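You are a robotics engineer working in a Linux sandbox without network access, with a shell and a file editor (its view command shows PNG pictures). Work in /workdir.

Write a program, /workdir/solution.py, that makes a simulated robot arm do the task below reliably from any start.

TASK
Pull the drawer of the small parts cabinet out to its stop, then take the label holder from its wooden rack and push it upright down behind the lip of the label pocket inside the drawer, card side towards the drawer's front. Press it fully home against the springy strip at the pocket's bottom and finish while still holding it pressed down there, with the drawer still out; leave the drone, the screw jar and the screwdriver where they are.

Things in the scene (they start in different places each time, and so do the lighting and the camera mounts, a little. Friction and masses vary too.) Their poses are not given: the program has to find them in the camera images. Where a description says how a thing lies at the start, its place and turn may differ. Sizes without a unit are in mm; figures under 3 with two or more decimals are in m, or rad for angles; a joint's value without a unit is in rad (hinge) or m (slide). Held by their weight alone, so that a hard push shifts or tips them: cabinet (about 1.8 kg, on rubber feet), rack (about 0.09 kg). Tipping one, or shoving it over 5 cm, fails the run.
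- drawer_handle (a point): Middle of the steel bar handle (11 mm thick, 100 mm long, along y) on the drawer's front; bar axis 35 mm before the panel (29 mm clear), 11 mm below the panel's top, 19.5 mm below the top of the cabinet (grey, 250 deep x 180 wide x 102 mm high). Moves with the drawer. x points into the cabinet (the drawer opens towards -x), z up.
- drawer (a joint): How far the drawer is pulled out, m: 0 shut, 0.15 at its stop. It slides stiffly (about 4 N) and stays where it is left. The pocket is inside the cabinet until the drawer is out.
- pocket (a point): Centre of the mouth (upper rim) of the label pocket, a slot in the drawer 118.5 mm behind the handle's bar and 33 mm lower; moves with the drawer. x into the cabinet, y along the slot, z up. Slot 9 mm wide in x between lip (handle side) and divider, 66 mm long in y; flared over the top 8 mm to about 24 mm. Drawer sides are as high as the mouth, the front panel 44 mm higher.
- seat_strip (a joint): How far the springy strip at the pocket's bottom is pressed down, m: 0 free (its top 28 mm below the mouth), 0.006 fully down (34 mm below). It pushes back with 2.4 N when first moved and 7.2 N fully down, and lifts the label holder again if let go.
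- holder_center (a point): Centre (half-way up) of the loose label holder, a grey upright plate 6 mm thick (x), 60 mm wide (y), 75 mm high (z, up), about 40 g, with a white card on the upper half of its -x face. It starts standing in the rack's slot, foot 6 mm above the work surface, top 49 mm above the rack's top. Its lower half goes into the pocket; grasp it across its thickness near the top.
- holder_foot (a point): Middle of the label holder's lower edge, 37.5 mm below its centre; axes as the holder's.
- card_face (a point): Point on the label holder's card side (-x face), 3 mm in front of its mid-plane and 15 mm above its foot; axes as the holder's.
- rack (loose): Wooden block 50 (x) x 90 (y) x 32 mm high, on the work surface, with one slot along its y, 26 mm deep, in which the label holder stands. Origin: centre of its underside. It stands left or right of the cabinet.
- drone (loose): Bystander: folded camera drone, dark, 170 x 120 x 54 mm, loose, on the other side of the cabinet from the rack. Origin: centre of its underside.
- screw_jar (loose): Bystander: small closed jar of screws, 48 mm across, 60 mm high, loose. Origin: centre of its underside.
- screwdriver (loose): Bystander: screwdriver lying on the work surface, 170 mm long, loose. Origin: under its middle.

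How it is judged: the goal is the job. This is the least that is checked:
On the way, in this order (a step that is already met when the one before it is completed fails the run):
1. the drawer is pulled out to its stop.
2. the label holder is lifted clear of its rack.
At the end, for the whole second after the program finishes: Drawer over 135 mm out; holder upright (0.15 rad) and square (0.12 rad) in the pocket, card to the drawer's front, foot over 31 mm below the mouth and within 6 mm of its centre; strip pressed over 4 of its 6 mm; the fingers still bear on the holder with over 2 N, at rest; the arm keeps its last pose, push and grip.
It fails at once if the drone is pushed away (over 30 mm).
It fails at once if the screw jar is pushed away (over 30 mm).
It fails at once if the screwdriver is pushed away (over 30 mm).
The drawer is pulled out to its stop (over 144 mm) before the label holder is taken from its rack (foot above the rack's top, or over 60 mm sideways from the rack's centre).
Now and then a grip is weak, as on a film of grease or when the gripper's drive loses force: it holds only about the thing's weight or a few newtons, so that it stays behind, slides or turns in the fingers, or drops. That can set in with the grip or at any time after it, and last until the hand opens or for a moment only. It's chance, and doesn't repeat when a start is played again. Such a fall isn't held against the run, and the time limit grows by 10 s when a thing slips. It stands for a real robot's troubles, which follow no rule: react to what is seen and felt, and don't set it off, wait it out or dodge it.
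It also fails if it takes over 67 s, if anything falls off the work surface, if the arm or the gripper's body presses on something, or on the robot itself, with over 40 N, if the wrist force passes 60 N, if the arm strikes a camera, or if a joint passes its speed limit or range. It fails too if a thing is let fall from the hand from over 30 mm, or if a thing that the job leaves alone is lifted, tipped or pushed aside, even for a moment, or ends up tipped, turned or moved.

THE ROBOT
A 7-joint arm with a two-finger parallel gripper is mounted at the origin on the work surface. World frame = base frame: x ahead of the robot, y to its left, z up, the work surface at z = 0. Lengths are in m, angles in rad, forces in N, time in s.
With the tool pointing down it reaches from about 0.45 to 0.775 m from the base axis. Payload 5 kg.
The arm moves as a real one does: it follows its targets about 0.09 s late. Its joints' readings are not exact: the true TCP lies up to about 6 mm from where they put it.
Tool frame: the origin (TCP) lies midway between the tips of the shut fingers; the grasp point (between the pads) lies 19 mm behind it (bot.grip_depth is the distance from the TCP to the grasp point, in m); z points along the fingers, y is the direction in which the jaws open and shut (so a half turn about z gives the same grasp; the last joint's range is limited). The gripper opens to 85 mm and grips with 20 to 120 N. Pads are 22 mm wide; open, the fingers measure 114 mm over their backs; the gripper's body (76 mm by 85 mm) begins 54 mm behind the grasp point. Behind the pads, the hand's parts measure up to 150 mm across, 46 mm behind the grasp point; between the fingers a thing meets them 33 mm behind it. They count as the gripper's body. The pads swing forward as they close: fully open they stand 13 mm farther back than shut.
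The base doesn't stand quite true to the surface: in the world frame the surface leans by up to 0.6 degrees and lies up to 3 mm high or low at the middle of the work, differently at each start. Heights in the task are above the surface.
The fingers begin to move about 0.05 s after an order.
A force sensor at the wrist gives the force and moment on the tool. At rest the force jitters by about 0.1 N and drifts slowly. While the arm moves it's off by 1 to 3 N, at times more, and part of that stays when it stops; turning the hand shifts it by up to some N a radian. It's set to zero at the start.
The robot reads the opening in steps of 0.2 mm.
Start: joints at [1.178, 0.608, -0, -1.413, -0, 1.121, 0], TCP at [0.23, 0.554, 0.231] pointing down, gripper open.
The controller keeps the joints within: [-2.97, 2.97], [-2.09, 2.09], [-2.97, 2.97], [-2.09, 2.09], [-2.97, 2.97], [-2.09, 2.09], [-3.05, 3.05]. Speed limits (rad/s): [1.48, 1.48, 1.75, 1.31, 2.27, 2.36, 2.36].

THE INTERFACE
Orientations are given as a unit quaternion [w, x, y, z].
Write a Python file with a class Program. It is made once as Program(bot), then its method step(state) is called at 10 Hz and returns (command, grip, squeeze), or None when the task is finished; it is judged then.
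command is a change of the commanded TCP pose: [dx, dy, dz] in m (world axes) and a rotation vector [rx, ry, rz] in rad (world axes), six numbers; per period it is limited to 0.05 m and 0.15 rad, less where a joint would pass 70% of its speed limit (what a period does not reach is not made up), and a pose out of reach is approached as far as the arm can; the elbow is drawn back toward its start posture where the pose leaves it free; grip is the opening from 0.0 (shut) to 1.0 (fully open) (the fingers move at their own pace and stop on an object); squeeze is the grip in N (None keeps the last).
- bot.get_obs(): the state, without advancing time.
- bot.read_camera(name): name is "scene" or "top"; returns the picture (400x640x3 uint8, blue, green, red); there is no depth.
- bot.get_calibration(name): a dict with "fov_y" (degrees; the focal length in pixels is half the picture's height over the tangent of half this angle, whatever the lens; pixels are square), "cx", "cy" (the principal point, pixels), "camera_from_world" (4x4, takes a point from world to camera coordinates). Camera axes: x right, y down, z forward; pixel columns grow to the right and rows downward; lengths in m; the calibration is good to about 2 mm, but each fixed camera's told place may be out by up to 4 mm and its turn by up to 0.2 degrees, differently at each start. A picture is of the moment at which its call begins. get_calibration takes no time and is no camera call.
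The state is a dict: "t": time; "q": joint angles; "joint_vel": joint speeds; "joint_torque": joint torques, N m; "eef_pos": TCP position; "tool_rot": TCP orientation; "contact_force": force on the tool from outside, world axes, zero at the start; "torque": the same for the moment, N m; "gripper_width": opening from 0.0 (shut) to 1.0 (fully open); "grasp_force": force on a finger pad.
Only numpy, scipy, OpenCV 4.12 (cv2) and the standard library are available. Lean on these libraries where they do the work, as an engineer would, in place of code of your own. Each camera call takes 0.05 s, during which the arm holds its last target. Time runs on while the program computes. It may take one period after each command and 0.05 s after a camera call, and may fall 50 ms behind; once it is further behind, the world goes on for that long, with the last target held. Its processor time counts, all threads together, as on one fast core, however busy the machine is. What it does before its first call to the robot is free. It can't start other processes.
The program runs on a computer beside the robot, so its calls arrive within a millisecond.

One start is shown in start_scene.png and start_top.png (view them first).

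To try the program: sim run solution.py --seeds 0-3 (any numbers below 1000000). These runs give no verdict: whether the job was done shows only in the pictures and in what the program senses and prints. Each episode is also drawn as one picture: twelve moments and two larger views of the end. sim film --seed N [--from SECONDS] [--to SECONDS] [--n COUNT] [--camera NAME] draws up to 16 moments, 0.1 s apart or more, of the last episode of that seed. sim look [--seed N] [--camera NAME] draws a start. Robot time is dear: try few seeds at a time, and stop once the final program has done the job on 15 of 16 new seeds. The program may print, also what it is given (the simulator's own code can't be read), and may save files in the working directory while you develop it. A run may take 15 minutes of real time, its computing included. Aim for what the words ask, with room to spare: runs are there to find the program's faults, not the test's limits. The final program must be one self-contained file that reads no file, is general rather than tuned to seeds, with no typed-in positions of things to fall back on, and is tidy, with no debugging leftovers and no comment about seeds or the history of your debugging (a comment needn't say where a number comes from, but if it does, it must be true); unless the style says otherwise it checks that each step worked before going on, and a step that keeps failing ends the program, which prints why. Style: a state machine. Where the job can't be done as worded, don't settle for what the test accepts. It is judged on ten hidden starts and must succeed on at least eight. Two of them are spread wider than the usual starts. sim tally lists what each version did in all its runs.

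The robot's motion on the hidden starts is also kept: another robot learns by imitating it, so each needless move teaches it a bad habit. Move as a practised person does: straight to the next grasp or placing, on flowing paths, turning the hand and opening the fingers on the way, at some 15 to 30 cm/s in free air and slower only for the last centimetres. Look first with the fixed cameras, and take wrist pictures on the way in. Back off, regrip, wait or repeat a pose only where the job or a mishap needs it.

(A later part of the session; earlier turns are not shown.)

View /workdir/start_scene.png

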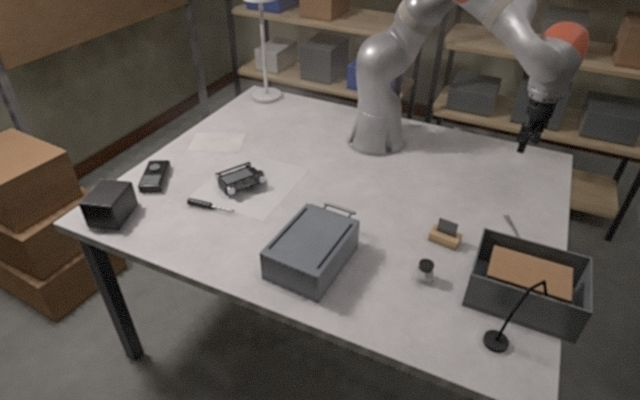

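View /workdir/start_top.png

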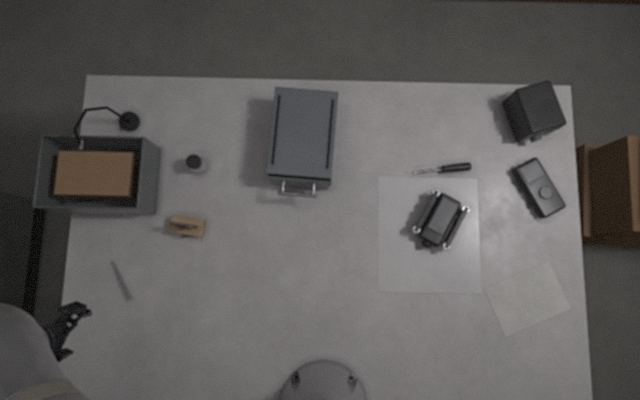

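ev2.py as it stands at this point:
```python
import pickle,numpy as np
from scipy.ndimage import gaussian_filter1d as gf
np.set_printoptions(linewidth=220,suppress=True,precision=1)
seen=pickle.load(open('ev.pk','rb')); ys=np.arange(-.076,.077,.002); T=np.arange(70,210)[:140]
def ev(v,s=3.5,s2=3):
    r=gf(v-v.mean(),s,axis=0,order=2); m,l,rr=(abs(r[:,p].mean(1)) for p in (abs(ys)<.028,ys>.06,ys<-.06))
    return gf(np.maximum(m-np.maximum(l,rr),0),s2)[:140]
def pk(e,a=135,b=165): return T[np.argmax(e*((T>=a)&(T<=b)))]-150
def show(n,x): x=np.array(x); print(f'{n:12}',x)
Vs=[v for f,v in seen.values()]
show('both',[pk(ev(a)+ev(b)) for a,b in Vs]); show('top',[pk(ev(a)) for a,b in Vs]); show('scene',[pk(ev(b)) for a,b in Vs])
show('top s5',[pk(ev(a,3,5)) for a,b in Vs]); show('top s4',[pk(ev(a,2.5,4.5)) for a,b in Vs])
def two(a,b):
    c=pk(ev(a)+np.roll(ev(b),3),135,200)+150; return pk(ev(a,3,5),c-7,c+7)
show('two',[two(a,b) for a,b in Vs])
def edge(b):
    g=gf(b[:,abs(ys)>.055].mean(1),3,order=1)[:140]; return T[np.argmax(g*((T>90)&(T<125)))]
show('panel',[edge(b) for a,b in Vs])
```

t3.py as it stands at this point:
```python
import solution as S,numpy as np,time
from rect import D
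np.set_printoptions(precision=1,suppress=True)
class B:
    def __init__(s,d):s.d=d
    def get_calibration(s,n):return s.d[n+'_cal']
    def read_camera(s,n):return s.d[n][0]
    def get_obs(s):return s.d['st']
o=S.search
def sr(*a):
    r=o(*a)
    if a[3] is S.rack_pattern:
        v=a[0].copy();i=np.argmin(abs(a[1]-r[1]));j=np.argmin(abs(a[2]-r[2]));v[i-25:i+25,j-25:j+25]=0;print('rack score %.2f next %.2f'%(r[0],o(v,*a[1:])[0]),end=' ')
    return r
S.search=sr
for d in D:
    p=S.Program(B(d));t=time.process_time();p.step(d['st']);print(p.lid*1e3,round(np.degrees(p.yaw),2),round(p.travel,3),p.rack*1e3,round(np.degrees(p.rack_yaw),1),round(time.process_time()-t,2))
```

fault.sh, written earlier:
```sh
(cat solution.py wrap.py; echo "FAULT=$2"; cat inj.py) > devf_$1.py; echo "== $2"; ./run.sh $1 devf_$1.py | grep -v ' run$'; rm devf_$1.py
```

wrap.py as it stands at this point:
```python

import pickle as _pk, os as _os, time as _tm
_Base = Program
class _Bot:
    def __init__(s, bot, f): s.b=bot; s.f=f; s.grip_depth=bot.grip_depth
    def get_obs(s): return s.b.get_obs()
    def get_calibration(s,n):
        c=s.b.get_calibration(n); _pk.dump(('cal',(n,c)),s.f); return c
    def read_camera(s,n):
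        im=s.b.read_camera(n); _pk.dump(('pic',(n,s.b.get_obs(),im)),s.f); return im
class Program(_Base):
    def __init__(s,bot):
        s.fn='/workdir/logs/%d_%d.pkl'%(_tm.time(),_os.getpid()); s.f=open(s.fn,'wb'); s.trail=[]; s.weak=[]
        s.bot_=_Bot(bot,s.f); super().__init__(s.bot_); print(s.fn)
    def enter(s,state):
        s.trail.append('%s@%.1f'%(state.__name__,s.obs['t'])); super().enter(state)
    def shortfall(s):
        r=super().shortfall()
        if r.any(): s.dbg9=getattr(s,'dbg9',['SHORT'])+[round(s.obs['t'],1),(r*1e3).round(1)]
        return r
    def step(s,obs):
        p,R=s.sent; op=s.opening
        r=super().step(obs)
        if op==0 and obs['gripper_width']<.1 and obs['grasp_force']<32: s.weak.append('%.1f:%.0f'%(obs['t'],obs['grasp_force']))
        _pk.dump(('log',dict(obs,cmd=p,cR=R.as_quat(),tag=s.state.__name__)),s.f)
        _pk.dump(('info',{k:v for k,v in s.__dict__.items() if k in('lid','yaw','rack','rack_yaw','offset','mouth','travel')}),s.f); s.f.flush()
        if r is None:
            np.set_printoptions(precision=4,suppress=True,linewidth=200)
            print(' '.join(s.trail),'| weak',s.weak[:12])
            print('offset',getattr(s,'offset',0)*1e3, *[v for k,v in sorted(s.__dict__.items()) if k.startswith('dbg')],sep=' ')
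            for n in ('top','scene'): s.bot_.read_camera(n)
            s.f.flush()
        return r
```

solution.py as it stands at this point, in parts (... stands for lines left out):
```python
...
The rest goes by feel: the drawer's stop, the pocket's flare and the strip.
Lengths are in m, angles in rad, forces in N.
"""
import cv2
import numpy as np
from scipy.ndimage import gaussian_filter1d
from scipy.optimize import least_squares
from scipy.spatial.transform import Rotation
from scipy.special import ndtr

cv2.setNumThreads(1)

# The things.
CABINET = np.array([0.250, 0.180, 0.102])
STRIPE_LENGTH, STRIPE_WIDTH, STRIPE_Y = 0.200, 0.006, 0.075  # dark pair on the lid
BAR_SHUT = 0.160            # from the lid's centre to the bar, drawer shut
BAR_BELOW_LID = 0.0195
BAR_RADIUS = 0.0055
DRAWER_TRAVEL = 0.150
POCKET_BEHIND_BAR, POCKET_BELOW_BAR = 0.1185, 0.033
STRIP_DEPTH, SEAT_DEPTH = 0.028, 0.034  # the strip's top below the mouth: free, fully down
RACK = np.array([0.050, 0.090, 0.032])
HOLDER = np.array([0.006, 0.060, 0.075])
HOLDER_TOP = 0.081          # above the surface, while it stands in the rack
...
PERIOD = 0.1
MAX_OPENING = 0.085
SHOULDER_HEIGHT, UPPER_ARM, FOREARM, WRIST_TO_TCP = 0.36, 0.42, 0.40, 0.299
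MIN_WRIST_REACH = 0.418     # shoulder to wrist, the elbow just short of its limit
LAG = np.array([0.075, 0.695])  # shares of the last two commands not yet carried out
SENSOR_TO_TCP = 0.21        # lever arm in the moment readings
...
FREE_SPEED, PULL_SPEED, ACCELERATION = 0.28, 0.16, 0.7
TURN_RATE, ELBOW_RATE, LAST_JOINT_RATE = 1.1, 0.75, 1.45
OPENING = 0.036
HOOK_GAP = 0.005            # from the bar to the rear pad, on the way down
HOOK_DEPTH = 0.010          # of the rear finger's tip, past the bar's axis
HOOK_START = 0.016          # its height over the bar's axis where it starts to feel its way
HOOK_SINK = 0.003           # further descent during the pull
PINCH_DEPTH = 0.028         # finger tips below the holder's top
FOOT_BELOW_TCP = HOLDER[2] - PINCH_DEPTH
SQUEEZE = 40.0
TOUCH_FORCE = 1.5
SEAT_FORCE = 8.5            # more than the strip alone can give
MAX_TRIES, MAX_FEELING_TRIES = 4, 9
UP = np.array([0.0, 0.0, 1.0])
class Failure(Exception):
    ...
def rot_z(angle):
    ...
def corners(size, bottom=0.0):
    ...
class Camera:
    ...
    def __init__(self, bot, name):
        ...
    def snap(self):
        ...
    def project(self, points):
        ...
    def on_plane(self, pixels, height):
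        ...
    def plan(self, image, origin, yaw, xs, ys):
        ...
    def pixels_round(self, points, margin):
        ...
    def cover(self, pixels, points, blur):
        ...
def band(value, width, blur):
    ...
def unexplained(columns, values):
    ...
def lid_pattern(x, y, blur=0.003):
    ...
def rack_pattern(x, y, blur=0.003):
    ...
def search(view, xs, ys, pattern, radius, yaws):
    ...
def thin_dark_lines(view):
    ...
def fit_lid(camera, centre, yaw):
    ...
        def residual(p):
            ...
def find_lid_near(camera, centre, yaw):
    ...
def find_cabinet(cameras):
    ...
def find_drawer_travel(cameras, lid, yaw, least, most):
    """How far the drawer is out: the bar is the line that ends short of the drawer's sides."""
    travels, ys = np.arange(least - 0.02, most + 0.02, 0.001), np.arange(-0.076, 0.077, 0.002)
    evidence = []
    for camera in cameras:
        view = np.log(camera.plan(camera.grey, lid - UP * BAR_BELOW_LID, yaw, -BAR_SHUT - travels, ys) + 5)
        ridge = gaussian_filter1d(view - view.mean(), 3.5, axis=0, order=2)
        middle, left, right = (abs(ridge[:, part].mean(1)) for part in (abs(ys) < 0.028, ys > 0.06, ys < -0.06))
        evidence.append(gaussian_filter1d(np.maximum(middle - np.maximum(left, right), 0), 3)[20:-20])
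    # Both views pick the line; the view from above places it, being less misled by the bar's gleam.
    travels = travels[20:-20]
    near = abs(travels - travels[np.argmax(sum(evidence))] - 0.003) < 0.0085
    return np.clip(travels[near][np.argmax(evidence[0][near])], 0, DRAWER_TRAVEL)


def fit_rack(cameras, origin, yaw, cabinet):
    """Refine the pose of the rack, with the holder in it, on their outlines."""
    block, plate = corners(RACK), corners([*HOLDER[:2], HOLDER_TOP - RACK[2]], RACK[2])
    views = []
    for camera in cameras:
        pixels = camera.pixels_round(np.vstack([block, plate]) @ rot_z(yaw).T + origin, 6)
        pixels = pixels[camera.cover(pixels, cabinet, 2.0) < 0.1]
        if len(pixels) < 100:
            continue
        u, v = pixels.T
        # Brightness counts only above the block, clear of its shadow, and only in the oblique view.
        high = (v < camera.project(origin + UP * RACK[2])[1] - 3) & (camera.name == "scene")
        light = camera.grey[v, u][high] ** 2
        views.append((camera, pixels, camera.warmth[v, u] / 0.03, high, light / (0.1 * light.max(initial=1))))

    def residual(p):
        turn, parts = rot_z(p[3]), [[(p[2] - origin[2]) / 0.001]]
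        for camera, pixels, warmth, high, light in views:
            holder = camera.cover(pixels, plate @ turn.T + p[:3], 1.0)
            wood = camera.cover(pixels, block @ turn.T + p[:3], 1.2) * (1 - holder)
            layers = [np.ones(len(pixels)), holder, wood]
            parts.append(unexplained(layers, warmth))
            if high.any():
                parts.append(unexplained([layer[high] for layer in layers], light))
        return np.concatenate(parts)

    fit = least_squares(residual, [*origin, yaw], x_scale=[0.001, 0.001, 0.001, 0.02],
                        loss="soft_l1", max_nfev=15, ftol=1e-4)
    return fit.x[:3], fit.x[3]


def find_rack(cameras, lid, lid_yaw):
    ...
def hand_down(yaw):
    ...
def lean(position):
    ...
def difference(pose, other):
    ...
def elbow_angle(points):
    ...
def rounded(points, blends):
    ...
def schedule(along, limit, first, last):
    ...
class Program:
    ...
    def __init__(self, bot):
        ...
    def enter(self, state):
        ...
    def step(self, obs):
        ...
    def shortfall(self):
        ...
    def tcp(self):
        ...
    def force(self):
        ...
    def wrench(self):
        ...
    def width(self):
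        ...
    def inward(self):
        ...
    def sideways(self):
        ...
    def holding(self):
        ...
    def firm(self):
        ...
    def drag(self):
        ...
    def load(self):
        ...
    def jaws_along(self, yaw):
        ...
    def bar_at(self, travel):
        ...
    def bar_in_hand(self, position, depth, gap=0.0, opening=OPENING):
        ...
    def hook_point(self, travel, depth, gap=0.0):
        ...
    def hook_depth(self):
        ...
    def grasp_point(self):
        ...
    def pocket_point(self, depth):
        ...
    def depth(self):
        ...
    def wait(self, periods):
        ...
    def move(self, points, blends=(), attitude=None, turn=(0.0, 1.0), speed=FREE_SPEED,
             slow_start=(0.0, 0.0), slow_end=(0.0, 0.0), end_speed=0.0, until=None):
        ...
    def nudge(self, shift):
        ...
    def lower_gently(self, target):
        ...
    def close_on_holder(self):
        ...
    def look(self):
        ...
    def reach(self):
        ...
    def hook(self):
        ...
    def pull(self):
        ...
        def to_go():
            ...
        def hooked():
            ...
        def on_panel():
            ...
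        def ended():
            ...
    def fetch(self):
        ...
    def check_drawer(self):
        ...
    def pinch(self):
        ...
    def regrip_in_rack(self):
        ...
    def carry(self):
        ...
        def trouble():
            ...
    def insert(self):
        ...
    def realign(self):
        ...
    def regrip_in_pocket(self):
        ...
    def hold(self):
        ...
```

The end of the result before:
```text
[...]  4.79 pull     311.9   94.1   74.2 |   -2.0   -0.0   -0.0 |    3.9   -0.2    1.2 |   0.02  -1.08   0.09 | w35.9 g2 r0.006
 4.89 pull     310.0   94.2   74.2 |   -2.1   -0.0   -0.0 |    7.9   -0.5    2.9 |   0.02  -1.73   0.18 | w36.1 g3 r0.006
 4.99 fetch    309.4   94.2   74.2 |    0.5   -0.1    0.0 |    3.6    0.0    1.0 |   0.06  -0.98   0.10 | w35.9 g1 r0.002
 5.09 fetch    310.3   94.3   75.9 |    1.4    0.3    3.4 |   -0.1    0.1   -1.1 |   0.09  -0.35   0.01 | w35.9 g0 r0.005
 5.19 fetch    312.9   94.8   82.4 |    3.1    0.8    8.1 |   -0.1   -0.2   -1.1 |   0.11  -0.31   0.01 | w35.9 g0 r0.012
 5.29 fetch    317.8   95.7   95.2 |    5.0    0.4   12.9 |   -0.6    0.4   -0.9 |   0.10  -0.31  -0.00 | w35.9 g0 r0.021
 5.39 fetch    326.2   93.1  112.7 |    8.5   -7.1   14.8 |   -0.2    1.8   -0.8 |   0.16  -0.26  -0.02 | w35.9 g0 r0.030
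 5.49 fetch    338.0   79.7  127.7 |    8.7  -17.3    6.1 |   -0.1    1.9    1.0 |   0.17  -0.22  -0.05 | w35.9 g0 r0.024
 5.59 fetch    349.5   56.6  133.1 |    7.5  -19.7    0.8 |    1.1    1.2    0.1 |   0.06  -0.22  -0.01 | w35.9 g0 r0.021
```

```bash
cd /workdir; python3 - <<'EOF'
s=open('solution.py').read()
a=s.index("    # Both views pick the line"); b=s.index("def fit_rack")
s=s[:a]+'''    # Both views pick the line. The oblique one sees mostly the bar's dark near side, so the
    # view from above places it, if it shows it.
    travels = travels[20:-20]
    rough = travels[np.argmax(sum(evidence))] + 0.002
    peaks = [i for i in argrelmax(evidence[0])[0] if abs(travels[i] - rough - 0.001) < 0.008]
    travel = travels[max(peaks, key=evidence[0].item)] if peaks else rough
    return np.clip(travel, 0, DRAWER_TRAVEL)


'''+s[b:]
s=s.replace("from scipy.spatial","from scipy.signal import argrelmax\nfrom scipy.spatial")
open('solution.py','w').write(s)
EOF
cat >> ev2.py <<'EOF'
from scipy.signal import argrelmax
def f(a,b):
    e=ev(a); r=pk(e+ev(b))+152; p=[i for i in argrelmax(e)[0] if abs(T[i]-r-1)<8]
    return (T[max(p,key=e.item)] if p else r)-150
show('new',[f(a,b) for a,b in Vs])
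EOF
python3 ev2.py | tail -1; OMP_NUM_THREADS=1 python3 t3.py | awk '{print $(NF-5),$(NF-6),$(NF-7)}' | tr '\n' ';'; sed -n '/^# -* the job/,$p' solution.py
```

```text
new          [ 0  1  1 -2 -4  3 -2 -2 -1 -1  0 -4 -3 -2  0 -1  2  1  2  2  0  0  0 -1  1 -1 -6  0 -1 -4  0 -1 -2 -2 -9]
0.02 -9.97 105.5];[ 0.007 9.36;0.002 1.61 101.7];[ 0.018 -8.47;0.002 -4.37 102.6];0.014 -8.54 104.5];0.024 5.9 101.1];[ 0.022 5.8;[ 0.032 -2.41;[ 0.007 -5.71;0.0 -9.65 101.6];[ 0.008 -6.83;0.015 -7.24 101.4];0.001 -4.89 103.5];[ 0.018 7.47;0.016 -9.4 101.2];# ---------------------------------------------------------------- the job

class Program:
    """A state machine. Each state is a generator: it yields once per control period,
    having set the targets, and returns the next state (None when the job is done)."""

    def __init__(self, bot):
        self.cameras = [Camera(bot, "top"), Camera(bot, "scene")]
        self.obs = bot.get_obs()
        self.position = np.array(self.obs["eef_pos"])
        self.attitude = Rotation.from_quat(self.obs["tool_rot"], scalar_first=True)
        self.sent = self.position, self.attitude
        self.recent = np.zeros((2, 6))      # the last two commands
        self.speed = 0.0
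        self.opening = MAX_OPENING
        self.offset = np.zeros(3)   # from the cameras' world to the arm's, as found by touch
        self.slipped = self.bumped = False  # since the holder was last gripped
        self.stops_felt = 0
        self.entries = {}
        self.enter(self.look)

    def enter(self, state):
        self.state = state
        self.entries[state] = self.entries.get(state, 0) + 1
        allowed = MAX_FEELING_TRIES if state in (self.hook, self.insert, self.realign) else MAX_TRIES
        if self.entries[state] > allowed:
            raise Failure(f"gave up after {allowed} tries")
        self.running = state()

    def step(self, obs):
        on_time = obs["t"] - self.obs["t"] < 1.1 * PERIOD
        self.obs = obs
        self.slipped |= not self.firm()
        shortfall = self.shortfall() * on_time
        try:
            while True:
                try:
                    next(self.running)
                    break
                except StopIteration as finished:
                    if finished.value is None:
                        print("Done: the holder is pressed home.")
                        return None
                    self.enter(finished.value)
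        except Failure as reason:
            print(f"Failed in state '{self.state.__name__}': {reason}")
            return None
        pose = self.position, lean(self.position) * self.attitude
        change = difference(pose, self.sent)
        self.sent, self.speed = pose, np.linalg.norm(change[:3]) / PERIOD
        self.recent = [self.recent[1], change + shortfall]
        return self.recent[1], self.opening / MAX_OPENING, SQUEEZE

    def shortfall(self):
        """Motion that the controller dropped: what the arm is behind by, beyond its usual lag."""
        measured = self.tcp, Rotation.from_quat(self.obs["tool_rot"], scalar_first=True)
        behind = (difference(self.sent, measured) - LAG @ self.recent).reshape(2, 3)
        pace = np.linalg.norm(np.reshape(self.recent, (2, 2, 3)), axis=2).max(0)
        beyond_doubt = np.linalg.norm(behind, axis=1) > [0.001, 0.005] + 0.2 * pace
        return (behind * beyond_doubt[:, None]).ravel() * (np.linalg.norm(self.force) < 5)

    # ------------------------------------------------------------ helpers

    @property
    def tcp(self):
        return np.array(self.obs["eef_pos"])

    @property
    def force(self):
        return np.array(self.obs["contact_force"])

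    @property
    def wrench(self):
        return np.r_[self.obs["contact_force"], self.obs["torque"]]

    @property
    def width(self):
        return self.obs["gripper_width"] * MAX_OPENING

    @property
    def inward(self):
        """The cabinet's x axis."""
        return rot_z(self.yaw)[:, 0]

    @property
    def sideways(self):
        """The cabinet's y axis."""
        return rot_z(self.yaw)[:, 1]

    def holding(self):
        return 0.0025 < self.width < 0.010

    def firm(self):
        return self.obs["grasp_force"] > 0.75 * SQUEEZE

    def drag(self):
        """The inward force near the finger tips, from the moment, which is less noisy than the force."""
        return (self.rest - self.wrench)[3:] @ self.sideways / SENSOR_TO_TCP

    def load(self):
        """The force on the holder's foot in the cabinet's axes, and where along the foot it acts."""
        force, moment = (self.wrench - self.rest).reshape(2, 3) @ rot_z(self.yaw)
        return force, (moment[0] - (SENSOR_TO_TCP + FOOT_BELOW_TCP) * force[1]) / max(force[2], TOUCH_FORCE)

    def jaws_along(self, yaw):
        return hand_down(yaw + self.half_turn)

    def bar_at(self, travel):
        return self.lid - self.inward * (BAR_SHUT + travel) - UP * BAR_BELOW_LID + self.offset

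    def bar_in_hand(self, position, depth, gap=0.0, opening=OPENING):
        """From the TCP to the bar, when the rear finger is this deep behind it and this far from it."""
        return (lean(position) * hand_down(self.yaw)).apply([0, opening / 2 - BAR_RADIUS - gap, -depth])

    def hook_point(self, travel, depth, gap=0.0):
        """The TCP's place for that, with the drawer this far out."""
        position = bar = self.bar_at(travel)
        for _ in range(3):
            position = bar - self.bar_in_hand(position, depth, gap)
        return position

    def hook_depth(self):
        """Shallower where the hand must lean far, which brings the finger's thick part near the panel."""
        tilt = lean(self.hook_point(DRAWER_TRAVEL, HOOK_DEPTH)).magnitude()
        return HOOK_DEPTH - np.interp(tilt, [0.28, 0.38], [0.0, 0.003])

    def grasp_point(self):
        return self.rack + UP * (HOLDER_TOP - PINCH_DEPTH) + self.offset

    def pocket_point(self, depth):
        """The TCP's place with the holder's foot this deep in the pocket."""
        return (self.bar_at(DRAWER_TRAVEL) + self.inward * POCKET_BEHIND_BAR
                + UP * (FOOT_BELOW_TCP - POCKET_BELOW_BAR - depth))

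    def depth(self):
        return self.pocket_point(0)[2] - self.tcp[2]

    def wait(self, periods):
        for _ in range(periods):
            yield

    def move(self, points, blends=(), attitude=None, turn=(0.0, 1.0), speed=FREE_SPEED,
             slow_start=(0.0, 0.0), slow_end=(0.0, 0.0), end_speed=0.0, until=None):
        """Follow a rounded path, turning to the attitude over the given share of it.
        slow_start and slow_end are (length, speed). Returns True if until() cut it short."""
        path, along = rounded([self.position, *points], blends)
        start = self.attitude
        swing = np.zeros(3) if attitude is None else (attitude * start.inv()).as_rotvec()
        share = np.clip((along / along[-1] - turn[0]) / (turn[1] - turn[0]), 0, 1)
        share = (share + share ** 2 * (3 - 2 * share)) / 2
        last_joint = np.arctan2(path[:, 1], path[:, 0]) - swing[2] * share
        limit = np.minimum.reduce([
            np.where(along < slow_start[0], slow_start[1], speed),
            np.where(along > along[-1] - slow_end[0], slow_end[1], speed),
            TURN_RATE / (np.linalg.norm(swing) * np.gradient(share, along) + 1e-9),
            ELBOW_RATE / (abs(np.gradient(elbow_angle(path), along)) + 1e-9),
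            LAST_JOINT_RATE / (abs(np.gradient(last_joint, along)) + 1e-9)])
        for distance in schedule(along, limit, min(self.speed, limit[0]), end_speed):
            self.position = np.array([np.interp(distance, along, column) for column in path.T])
            self.attitude = Rotation.from_rotvec(swing * np.interp(distance, along, share)) * start
            yield
            if until and until():
                return True
        return False

    def nudge(self, shift):
        self.position = self.position + shift
        yield

    def lower_gently(self, target):
        """Go down to the target by way of the point above it, when something may be in the way."""
        over = np.r_[target[:2], max(self.position[2], target[2])]
        rest = self.force
        if (yield from self.move([over, target], [0.01], speed=0.15, slow_end=(0.05, 0.04),
                                 until=lambda: self.force[2] - rest[2] > 6)):
            yield from self.nudge(self.tcp + UP * 0.001 - self.position)

    def close_on_holder(self):
        """Shut the fingers. Returns whether they grip the holder firmly."""
        self.opening = 0.0
        for _ in range(6):
            yield
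            if self.holding() and self.firm():
                self.slipped = self.bumped = False
                return True
        return False

    # ------------------------------------------------------------ states

    def look(self):
        """Find the cabinet, its handle and the rack."""
        for camera in self.cameras:
            camera.snap()
        self.lid, self.yaw = find_cabinet(self.cameras)
        self.travel = find_drawer_travel(self.cameras, self.lid, self.yaw, -0.004, 0.085)
        self.rack, self.rack_yaw = find_rack(self.cameras, self.lid, self.yaw)
        # The last joint's range decides which way round the hand is used.
        last_joint = np.arctan2(self.rack[1], self.rack[0]) - np.pi / 2 - self.rack_yaw
        self.half_turn = np.pi if last_joint < -2.9 else 0.0
        yield from ()
        return self.reach

    def reach(self):
        """Bring the rear finger over the gap between the bar and the drawer's front."""
        self.opening = OPENING
        high, low = (self.hook_point(self.travel, depth, HOOK_GAP) for depth in (-0.09, -HOOK_START))
        points, blends = [high, low], [0.06]
        if self.position[2] < high[2]:
            points, blends = [np.r_[self.position[:2], high[2]], high, low], [0.04, 0.06]
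        yield from self.move(points, blends, self.jaws_along(self.yaw), turn=(0.0, 0.88), end_speed=0.03)
        return self.hook

    def hook(self):
        """Lower the finger into the gap, giving way to the bar or the panel if it brushes them."""
        self.rest = self.wrench
        depth, goal = -HOOK_START, self.hook_depth()
        while depth < goal:
            (along, _, push), _ = self.load()
            if push > 8:
                # The bar stops the finger's tip; the panel stops its back, farther from the hand's axis.
                on_bar = (self.drag() - along) * SENSOR_TO_TCP / push < OPENING / 2 + 0.0085
                self.travel += -0.005 if on_bar else 0.005
                yield from self.nudge(self.tcp + UP * 0.004 - self.position)
                yield from self.move([self.hook_point(self.travel, -HOOK_START, HOOK_GAP)], speed=0.05)
                return self.hook
            if abs(self.drag()) > 1.0:
                self.travel -= np.sign(self.drag()) * 0.0015
                depth += 0.0005
            else:
                depth += 0.0025 if depth < -0.006 else 0.005
            self.position = self.hook_point(self.travel, min(depth, goal), HOOK_GAP)
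            yield
        return self.pull

    def pull(self):
        """Draw the bar out with the rear pad until the stop is felt. The hand does not clamp the bar
        and sinks a little on the way: any lift would take the cabinet's weight off its feet."""
        stop, depth = self.bar_at(DRAWER_TRAVEL), self.hook_depth()
        drags = []

        def to_go():
            return (self.tcp + self.bar_in_hand(self.tcp, depth + HOOK_SINK, opening=self.width) - stop) @ self.inward

        def hooked():
            return max(drags[-4:], default=0) > 1.0

        def on_panel():
            return self.load()[0][2] > 7

        def ended():
            drags.append(self.drag())
            at_stop = to_go() < 0.006 and len(drags) > 4 and drags[-1] > np.median(drags[3:]) + 1.3
            return (at_stop and not on_panel()) or (len(drags) > 7 and not hooked())

        over, last = False, DRAWER_TRAVEL - 0.005
        if self.travel < last - 0.005:
            path = [self.hook_point(self.travel + share * (last - self.travel), depth + share * HOOK_SINK)
                    for share in np.linspace(0.125, 1, 8)]
            over = yield from self.move(path, [0.0] * 7, speed=PULL_SPEED, slow_start=(HOOK_GAP + 0.005, 0.05),
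                                        end_speed=0.02, until=lambda: ended() or on_panel())
            over = over and not on_panel()
        while not over and to_go() > -0.013:
            yield from self.nudge(UP * 0.001 if on_panel() else -self.inward * 0.002)
            over = ended()
        self.stop_felt = over and hooked()
        self.felt_bar = stop + self.inward * to_go() if hooked() else None
        self.dbg = (round(lean(self.tcp).magnitude(),2),bool(over), round(float(to_go()),4), np.round(drags, 1)[-4:])
        if self.stop_felt:
            self.offset = self.offset + self.inward * np.clip(to_go(), -0.008, 0.008)
        yield from self.nudge(self.inward * 0.002)
        return self.fetch

    def fetch(self):
        """Lift the finger out of the handle and lower the open hand over the holder."""
        grasp = self.grasp_point()
        clear = self.lid[2] + 0.035
        rise = (lean(self.position) * self.attitude).apply([0, 0, self.position[2] - clear])
        yield from self.move([self.position + rise + self.inward * 0.003, np.r_[grasp[:2], clear], grasp],
                             [0.04, 0.045], self.jaws_along(self.rack_yaw), turn=(0.1, 0.8),
                             slow_end=(0.02, 0.10))
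        return self.check_drawer

    def check_drawer(self):
        """While the fingers close, see that the drawer is out and where the cabinet now stands."""
        if self.stop_felt:
            self.opening = 0.0
        yield
        for camera in self.cameras:
            camera.snap()
        fits = [find_lid_near(camera, self.lid, self.yaw) for camera in self.cameras]
        good = [fit for fit in fits if fit[0] > 0.8]
        self.dbg2 = [np.round([f[0],*((f[1] - self.lid) * 1e3)[:2],np.degrees(f[2] - self.yaw)], 2) for f in fits]
        if good:
            self.lid, self.yaw = np.mean([fit[1] for fit in good], 0), np.mean([fit[2] for fit in good])
        if self.felt_bar is None:
            window = self.travel - 0.03, self.travel + 0.06
        else:
            pulled = (self.bar_at(0) - self.felt_bar) @ self.inward
            window = pulled - 0.015, pulled + 0.015
        self.travel = find_drawer_travel(self.cameras, self.lid, self.yaw, *window)
        self.dbg2.append(round(float(self.travel),3))
        # The picture is good to a few mm: a stop that was felt twice outweighs it.
        self.stops_felt += self.stop_felt
        if self.felt_bar is None or self.travel < (0.146, 0.1425, 0.134)[min(self.stops_felt, 2)]:
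            print(f"The drawer is only {self.travel * 1000:.0f} mm out: pulling again.")
            self.opening = OPENING
            yield from self.wait(2)
            return self.reach
        # The pad lay against the bar, which ties the cameras' world to the arm's.
        self.offset = self.offset + self.inward * ((self.felt_bar - self.bar_at(DRAWER_TRAVEL)) @ self.inward)
        return self.pinch

    def pinch(self):
        """Grip the holder in its rack."""
        if (yield from self.close_on_holder()):
            return self.carry
        if self.width < 0.002:
            raise Failure("the holder is not in its rack; it cannot be picked up from anywhere else")
        return self.regrip_in_rack

    def regrip_in_rack(self):
        """After a weak or lost grip: set the holder back, if it is still in hand, and take it anew."""
        print("Weak grip at the rack: gripping again.")
        if not self.holding():
            self.opening = OPENING
            yield from self.move([self.position + UP * 0.001], attitude=self.jaws_along(self.rack_yaw))
            yield from self.wait(2)
        yield from self.lower_gently(self.grasp_point())
        if self.opening < OPENING:
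            self.opening = OPENING
            yield from self.wait(3)
            yield from self.lower_gently(self.grasp_point())
        return self.pinch

    def carry(self):
        """Lift the holder out of the rack and bring its foot to just above the pocket."""
        start, over = self.position, self.pocket_point(-0.006)
        clear = self.lid[2] + 0.02 + FOOT_BELOW_TCP
        # A hand that had to lean at the rack holds the holder turned by that much about the jaws' axis.
        roll = (self.attitude.inv() * lean(start) * self.attitude).as_rotvec() * [0, 1, 0]

        def trouble():
            in_rack = self.position[2] - start[2] < 0.028 and np.linalg.norm(self.position - start) < 0.028
            return not self.holding() or (in_rack and not self.firm())

        if not (yield from self.move([np.r_[start[:2], clear], np.r_[over[:2], clear], over], [0.07, 0.045],
                                     self.jaws_along(self.yaw) * Rotation.from_rotvec(roll), turn=(0.15, 0.85),
                                     slow_start=(0.015, 0.12), slow_end=(0.008, 0.06), end_speed=0.03,
                                     until=trouble)):
            self.rest = self.wrench
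            return self.insert
        if np.linalg.norm((self.tcp - start)[:2]) < 0.04:
            return self.regrip_in_rack
        if np.linalg.norm((self.tcp - over)[:2]) < 0.02:
            return self.regrip_in_pocket
        raise Failure("the holder slipped out on the way; it cannot be picked up lying flat")

    def insert(self):
        """Lower the holder by feel. The rim stops it at once; the strip gives way, and then the seat stops it."""
        last_free = last_soft = self.depth()
        while True:
            force, _ = self.load()
            push, rub, depth = force[2], np.hypot(*force[:2]), self.depth()
            weak = not self.firm() and push > TOUCH_FORCE and depth > STRIP_DEPTH - 0.004
            if weak or not self.holding() or depth > SEAT_DEPTH + 0.007:
                return self.regrip_in_pocket
            if push > SEAT_FORCE:
                self.dbg6=round((last_soft-last_free)*1e3,1)
                return self.hold if last_soft - last_free > 0.0038 else self.realign
            last_soft = depth
            if push < TOUCH_FORCE:
                last_free = depth
                down = 0.002 if 0.002 < depth < 0.010 else 0.003
                if depth < 0.004 and rub < TOUCH_FORCE:
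                    self.rest = self.rest + 0.35 * (self.wrench - self.rest)
            else:
                down = 0.001 if push < 5.5 else 0.0003
            rubbing = rub > TOUCH_FORCE + abs(push) / 4
            aside = rot_z(self.yaw) @ force * [1, 1, 0] * 0.0005 / rub if rubbing else 0.0
            yield from self.nudge(aside - UP * down)

    def realign(self):
        """The foot is caught above the slot. A load on one corner means the slot's end: step away from it.
        Otherwise, or if that was not enough, touch both sides of the flare and go to the middle."""
        _, contact = self.load()
        on_end = abs(contact) > 0.018
        if on_end and self.depth() > STRIP_DEPTH - 0.002:
            if self.entries.get(self.regrip_in_pocket, 0) > 1:
                raise Failure("the holder is wedged crooked on the slot's end")
            return self.regrip_in_pocket
        self.bumped = True
        self.dbg4 = getattr(self,'dbg4',[]) + [np.round([self.depth()*1e3,contact*1e3],1)]
        yield from self.nudge(UP * (self.tcp[2] + 0.0025 - self.position[2]))
        if on_end:
            yield from self.nudge(-self.sideways * np.sign(contact) * 0.004)
        if not on_end or self.entries[self.realign] > 1:
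            yield
            home, sides = self.position, []
            for sign in (1, -1):
                yield from self.nudge(home - self.position)
                for _ in range(12):
                    yield from self.nudge(sign * 0.0012 * self.inward)
                    if self.drag() * sign < -1.2:
                        break
                sides.append((self.tcp - home) @ self.inward)
            self.dbg4.append(np.round(sides,4)*1e3)
            yield from self.nudge(home + np.mean(sides) * self.inward - self.position)
        yield
        return self.insert

    def regrip_in_pocket(self):
        """After a slip: let the holder stand by itself on the strip, and take it anew at the right height."""
        print("The holder slipped in the fingers: gripping again in the pocket.")
        if self.holding():
            while self.load()[0][2] > TOUCH_FORCE and self.depth() > 0:
                yield from self.nudge(UP * 0.002)
        self.opening = 0.024
        yield from self.wait(3)
        yield from self.move([self.position + UP * 0.0001], attitude=self.jaws_along(self.yaw))
        yield from self.lower_gently(self.pocket_point(STRIP_DEPTH))
        yield
        self.rest = self.wrench
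        if (yield from self.close_on_holder()):
            return self.insert
        if self.width < 0.002:
            raise Failure("the holder is not in the pocket; it cannot be picked up lying flat")
        return self.regrip_in_pocket

    def hold(self):
        """See that the holder sits square and that the push stays."""
        yield from self.wait(3)
        (_, _, push), contact_y = self.load()
        self.dbg3 = (np.round([self.depth()*1e3, push, contact_y*1e3],1))
        # A holder that slid in the fingers seats too early, and one that turned stands on a corner.
        askew = self.depth() < SEAT_DEPTH - 0.009 or abs(contact_y) > 0.022
        if askew or (self.slipped and self.bumped) or push < SEAT_FORCE - 1 or not self.firm():
            return self.regrip_in_pocket
        return None
```

```bash
cd /workdir; python3 - <<'EOF'
s=open('solution.py').read()
def rep(a,b):
    global s
    assert a in s,a
    s=s.replace(a,b)
s=''.join(l for l in s.splitlines(True) if 'self.dbg' not in l)
a=s.index("        self.position = np.array(self.obs[\"eef_pos\"])"); b=s.index("    def enter(self")
s=s[:a]+'''
        # Targets, and what has been sent so far.
        self.position = self.tcp
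        self.attitude = Rotation.from_quat(self.obs["tool_rot"], scalar_first=True)
        self.opening = MAX_OPENING
        self.sent = self.position, self.attitude
        self.recent = np.zeros((2, 6))      # the last two commands
        self.speed = 0.0

        # What has been seen.
        self.lid = self.yaw = self.travel = self.rack = self.rack_yaw = self.half_turn = None

        # What has been felt.
        self.rest = self.wrench             # the sensor's reading before the present contact
        self.offset = np.zeros(3)           # from the cameras' world to the arm's
        self.felt_bar, self.stop_felt = None, False
        self.full_pulls = 0
        self.slipped = self.bumped = False  # since the holder was last gripped

        self.entries = {}
        self.enter(self.look)

'''+s[b:]
rep('''            drags.append(self.drag())
            at_stop = to_go() < 0.006 and len(drags) > 4 and drags[-1] > np.median(drags[3:]) + 1.3
''','''            sliding = [drag for drag in drags if drag > 1.0]
            drags.append(self.drag())
            at_stop = to_go() < 0.006 and len(sliding) > 2 and drags[-1] > np.median(sliding) + 1.3
''')
rep('''        # The picture is good to a few mm: a stop that was felt twice outweighs it.
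        self.stops_felt += self.stop_felt
        if self.felt_bar is None or self.travel < (0.146, 0.1425, 0.134)[min(self.stops_felt, 2)]:
''','''        # The picture is good to a few mm only: a felt stop, and more so a second full pull, weigh against it.
        least = 0.134 if self.full_pulls > 1 else 0.1425 if self.stop_felt else 0.146
        if self.felt_bar is None or self.travel < least:
''')
rep("        if self.stop_felt:\n            self.offset","        self.full_pulls += hooked()\n        if self.stop_felt:\n            self.offset")
rep('''    def lower_gently(self, target):
        """Go down to the target by way of the point above it, when something may be in the way."""''','''    def lower_gently(self, target, yaw):
        """Go down to the target by way of the point above it, stopping if something is in the way."""''')
rep('''self.move([over, target], [0.01], speed=0.15, slow_end=(0.05, 0.04),
                                 until=''','''self.move([over, target], [0.01], self.jaws_along(yaw), turn=(0.0, 0.5), speed=0.15,
                                 slow_end=(0.05, 0.04), until=''')
a=s.index("        if not self.holding():\n            self.opening = OPENING"); b=s.index("    def carry(self)")
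s=s[:a]+'''        if self.holding():
            yield from self.lower_gently(self.grasp_point(), self.rack_yaw)
        self.opening = OPENING
        yield from self.wait(3)
        yield from self.lower_gently(self.grasp_point(), self.rack_yaw)
        return self.pinch

'''+s[b:]
rep('''        yield from self.move([self.position + UP * 0.0001], attitude=self.jaws_along(self.yaw))
        yield from self.lower_gently(self.pocket_point(STRIP_DEPTH))
''','''        yield from self.lower_gently(self.pocket_point(STRIP_DEPTH), self.yaw)
''')
rep('''            in_rack = self.position[2] - start[2] < 0.028 and np.linalg.norm(self.position - start) < 0.028
''','''            in_rack = np.linalg.norm(self.position - start) < 0.028
''')
rep("contact_y","contact")
rep("        yield from ()\n","        yield from self.wait(0)\n")
rep("            aside = rot_z(self.yaw) @ force * [1, 1, 0] * 0.0005 / rub if rubbing else 0.0","            aside = rot_z(self.yaw) @ (force * [1, 1, 0]) * 0.0005 / rub if rubbing else 0.0")
open('solution.py','w').write(s)
w=open('wrap.py').read()
w=w.replace("            for n in ('top','scene'): s.bot_","            print('travel %.3f stop %s depth %.1f load'%(s.travel,s.stop_felt,s.depth()*1e3),s.load()[0].round(1),'contact %.0f'%(s.load()[1]*1e3),'lid',s.lid.round(3),'rack',s.rack.round(2),round(s.rack_yaw,2))\n            for n in ('top','scene'): s.bot_")
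open('wrap.py','w').write(w)
EOF
awk 'length>118{print FILENAME": "FNR}' solution.py; python3 -m pyflakes solution.py 2>&1 | head; sed -n 1,62p solution.py
./fault.sh 23 "{'drop':lambda s:s.state.__name__=='carry','n':9,'hook':.009}" > o1 & ./fault.sh 36 "{'short':.004}" > o2; wait; cat o1 o2
```

```text
"""Open the cabinet's drawer, then seat the label holder in the pocket inside it.

The two fixed cameras give the poses of the cabinet, its handle and the rack.
The rest goes by feel: the drawer's stop, the pocket's flare and the strip.
Lengths are in m, angles in rad, forces in N.
"""
import cv2
import numpy as np
from scipy.ndimage import gaussian_filter1d
from scipy.optimize import least_squares
from scipy.signal import argrelmax
from scipy.spatial.transform import Rotation
from scipy.special import ndtr

cv2.setNumThreads(1)

# The things.
CABINET = np.array([0.250, 0.180, 0.102])
STRIPE_LENGTH, STRIPE_WIDTH, STRIPE_Y = 0.200, 0.006, 0.075  # dark pair on the lid
BAR_SHUT = 0.160            # from the lid's centre to the bar, drawer shut
BAR_BELOW_LID = 0.0195
BAR_RADIUS = 0.0055
DRAWER_TRAVEL = 0.150
POCKET_BEHIND_BAR, POCKET_BELOW_BAR = 0.1185, 0.033
STRIP_DEPTH, SEAT_DEPTH = 0.028, 0.034  # the strip's top below the mouth: free, fully down
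RACK = np.array([0.050, 0.090, 0.032])
HOLDER = np.array([0.006, 0.060, 0.075])
HOLDER_TOP = 0.081          # above the surface, while it stands in the rack

# The robot.
PERIOD = 0.1
MAX_OPENING = 0.085
SHOULDER_HEIGHT, UPPER_ARM, FOREARM, WRIST_TO_TCP = 0.36, 0.42, 0.40, 0.299
MIN_WRIST_REACH = 0.418     # shoulder to wrist, the elbow just short of its limit
LAG = np.array([0.075, 0.695])  # shares of the last two commands not yet carried out
SENSOR_TO_TCP = 0.21        # lever arm in the moment readings

# The motion.
FREE_SPEED, PULL_SPEED, ACCELERATION = 0.28, 0.16, 0.7
TURN_RATE, ELBOW_RATE, LAST_JOINT_RATE = 1.1, 0.75, 1.45
OPENING = 0.036
HOOK_GAP = 0.005            # from the bar to the rear pad, on the way down
HOOK_DEPTH = 0.010          # of the rear finger's tip, past the bar's axis
HOOK_START = 0.016          # its height over the bar's axis where it starts to feel its way
HOOK_SINK = 0.003           # further descent during the pull
PINCH_DEPTH = 0.028         # finger tips below the holder's top
FOOT_BELOW_TCP = HOLDER[2] - PINCH_DEPTH
SQUEEZE = 40.0
TOUCH_FORCE = 1.5
SEAT_FORCE = 8.5            # more than the strip alone can give
MAX_TRIES, MAX_FEELING_TRIES = 4, 9

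UP = np.array([0.0, 0.0, 1.0])


class Failure(Exception):
    """The job cannot go on."""


def rot_z(angle):
    c, s = np.cos(angle), np.sin(angle)
    return np.array([[c, -s, 0], [s, c, 0], [0, 0, 1.0]])
== {'drop':lambda s:s.state.__name__=='carry','n':9,'hook':.009}
seed 23: ran (15.01 s, 0.11 s of it while the program computed)
  peaks : {'wrist_N': 16.68, 'joint_speed': 0.47}
    /workdir/logs/1799221598_6630.pkl
    Weak grip at the rack: gripping again.
    Done: the holder is pressed home.
    look@0.0 reach@0.0 hook@2.8 pull@3.6 fetch@5.3 check_drawer@7.8 pinch@7.9 carry@8.1 regrip_in_rack@8.2 pinch@8.8 carry@9.1 insert@11.5 hold@13.3 | weak ['8.2:0']
    offset [ 0.3895 -0.0558  0.    ]
    travel 0.150 stop True depth 37.9 load [-3.8 -1.9 16.3] contact 10 lid [0.767 0.09  0.103] rack [ 0.58 -0.27  0.  ] 0.64
== {'short':.004}
seed 36: ran (21.1 s, 0.1 s of it while the program computed)
  peaks : {'wrist_N': 15.51, 'joint_speed': 0.57}
    /workdir/logs/1799221598_6629.pkl
    The drawer is only 145 mm out: pulling again.
    Done: the holder is pressed home.
    look@0.0 reach@0.0 hook@2.6 pull@3.3 fetch@4.7 check_drawer@7.4 reach@7.8 hook@10.5 pull@11.2 fetch@12.0 check_drawer@14.7 pinch@14.8 carry@15.0 insert@17.6 hold@19.4 | weak []
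    offset [ 0.8009 -0.028   0.    ]
    travel 0.150 stop True depth 34.7 load [-2.3 -0.7 15.8] contact 5 lid [0.635 0.084 0.102] rack [ 0.52 -0.36  0.  ] -0.18
```

```bash
cd /workdir; python3 - <<'EOF'
s=open('solution.py').read()
s=s.replace('''                        print("Done: the holder is pressed home.")
''','')
s=s.replace('''            return self.regrip_in_pocket
        return None''','''            return self.regrip_in_pocket
        print(f"Done: the drawer is {self.travel * 1000:.0f} mm out, and the holder is pressed home "
              f"{self.depth() * 1000:.0f} mm deep with {push:.0f} N.")
        return None''')
open('solution.py','w').write(s)
EOF
sim run solution.py --seeds 100-107 | grep -v printed: | sed 's/(forces smoothed.*limit)//' > f1.txt; cat f1.txt
```

```text
seed 100: ran (13.57 s, 0.07 s of it while the program computed)
  peaks : {'wrist_N': 15.75, 'joint_speed': 0.48}
    Done: the drawer is 150 mm out, and the holder is pressed home 29 mm deep with 16 N.
seed 101: ran (13.09 s, 0.09 s of it while the program computed)
  peaks : {'wrist_N': 13.93, 'joint_speed': 0.57}
    Done: the drawer is 149 mm out, and the holder is pressed home 38 mm deep with 14 N.
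seed 102: ran (14.77 s, 0.07 s of it while the program computed)
  peaks : {'wrist_N': 14.99, 'joint_speed': 0.42}
    The holder slipped in the fingers: gripping again in the pocket.
    Done: the drawer is 150 mm out, and the holder is pressed home 34 mm deep with 15 N.
seed 103: ran (13.48 s, 0.08 s of it while the program computed)
  peaks : {'wrist_N': 17.13, 'joint_speed': 0.55}
    Done: the drawer is 144 mm out, and the holder is pressed home 37 mm deep with 17 N.
seed 104: ran (12.95 s, 0.05 s of it while the program computed)
  peaks : {'wrist_N': 15.87, 'joint_speed': 0.37}
    Done: the drawer is 150 mm out, and the holder is pressed home 35 mm deep with 16 N.
seed 105: ran (12.85 s, 0.05 s of it while the program computed)
  peaks : {'wrist_N': 14.03, 'joint_speed': 0.41}
    Done: the drawer is 149 mm out, and the holder is pressed home 32 mm deep with 15 N.
seed 106: ran (13.06 s, 0.06 s of it while the program computed)
  peaks : {'wrist_N': 15.36, 'joint_speed': 0.39}
    Done: the drawer is 150 mm out, and the holder is pressed home 33 mm deep with 16 N.
seed 107: ran (13.17 s, 0.07 s of it while the program computed)
  peaks : {'wrist_N': 16.74, 'joint_speed': 0.57}
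    Done: the drawer is 150 mm out, and the holder is pressed home 33 mm deep with 17 N.
seed 100 drawn, picture: /workdir/pics/film_93_100.png
seed 101 drawn, picture: /workdir/pics/film_93_101.png
seed 102 drawn, picture: /workdir/pics/film_93_102.png
seed 103 drawn, picture: /workdir/pics/film_93_103.png
seed 104 drawn, picture: /workdir/pics/film_93_104.png
seed 105 drawn, picture: /workdir/pics/film_93_105.png
seed 106 drawn, picture: /workdir/pics/film_93_106.png
seed 107 drawn, picture: /workdir/pics/film_93_107.png
8 run
```

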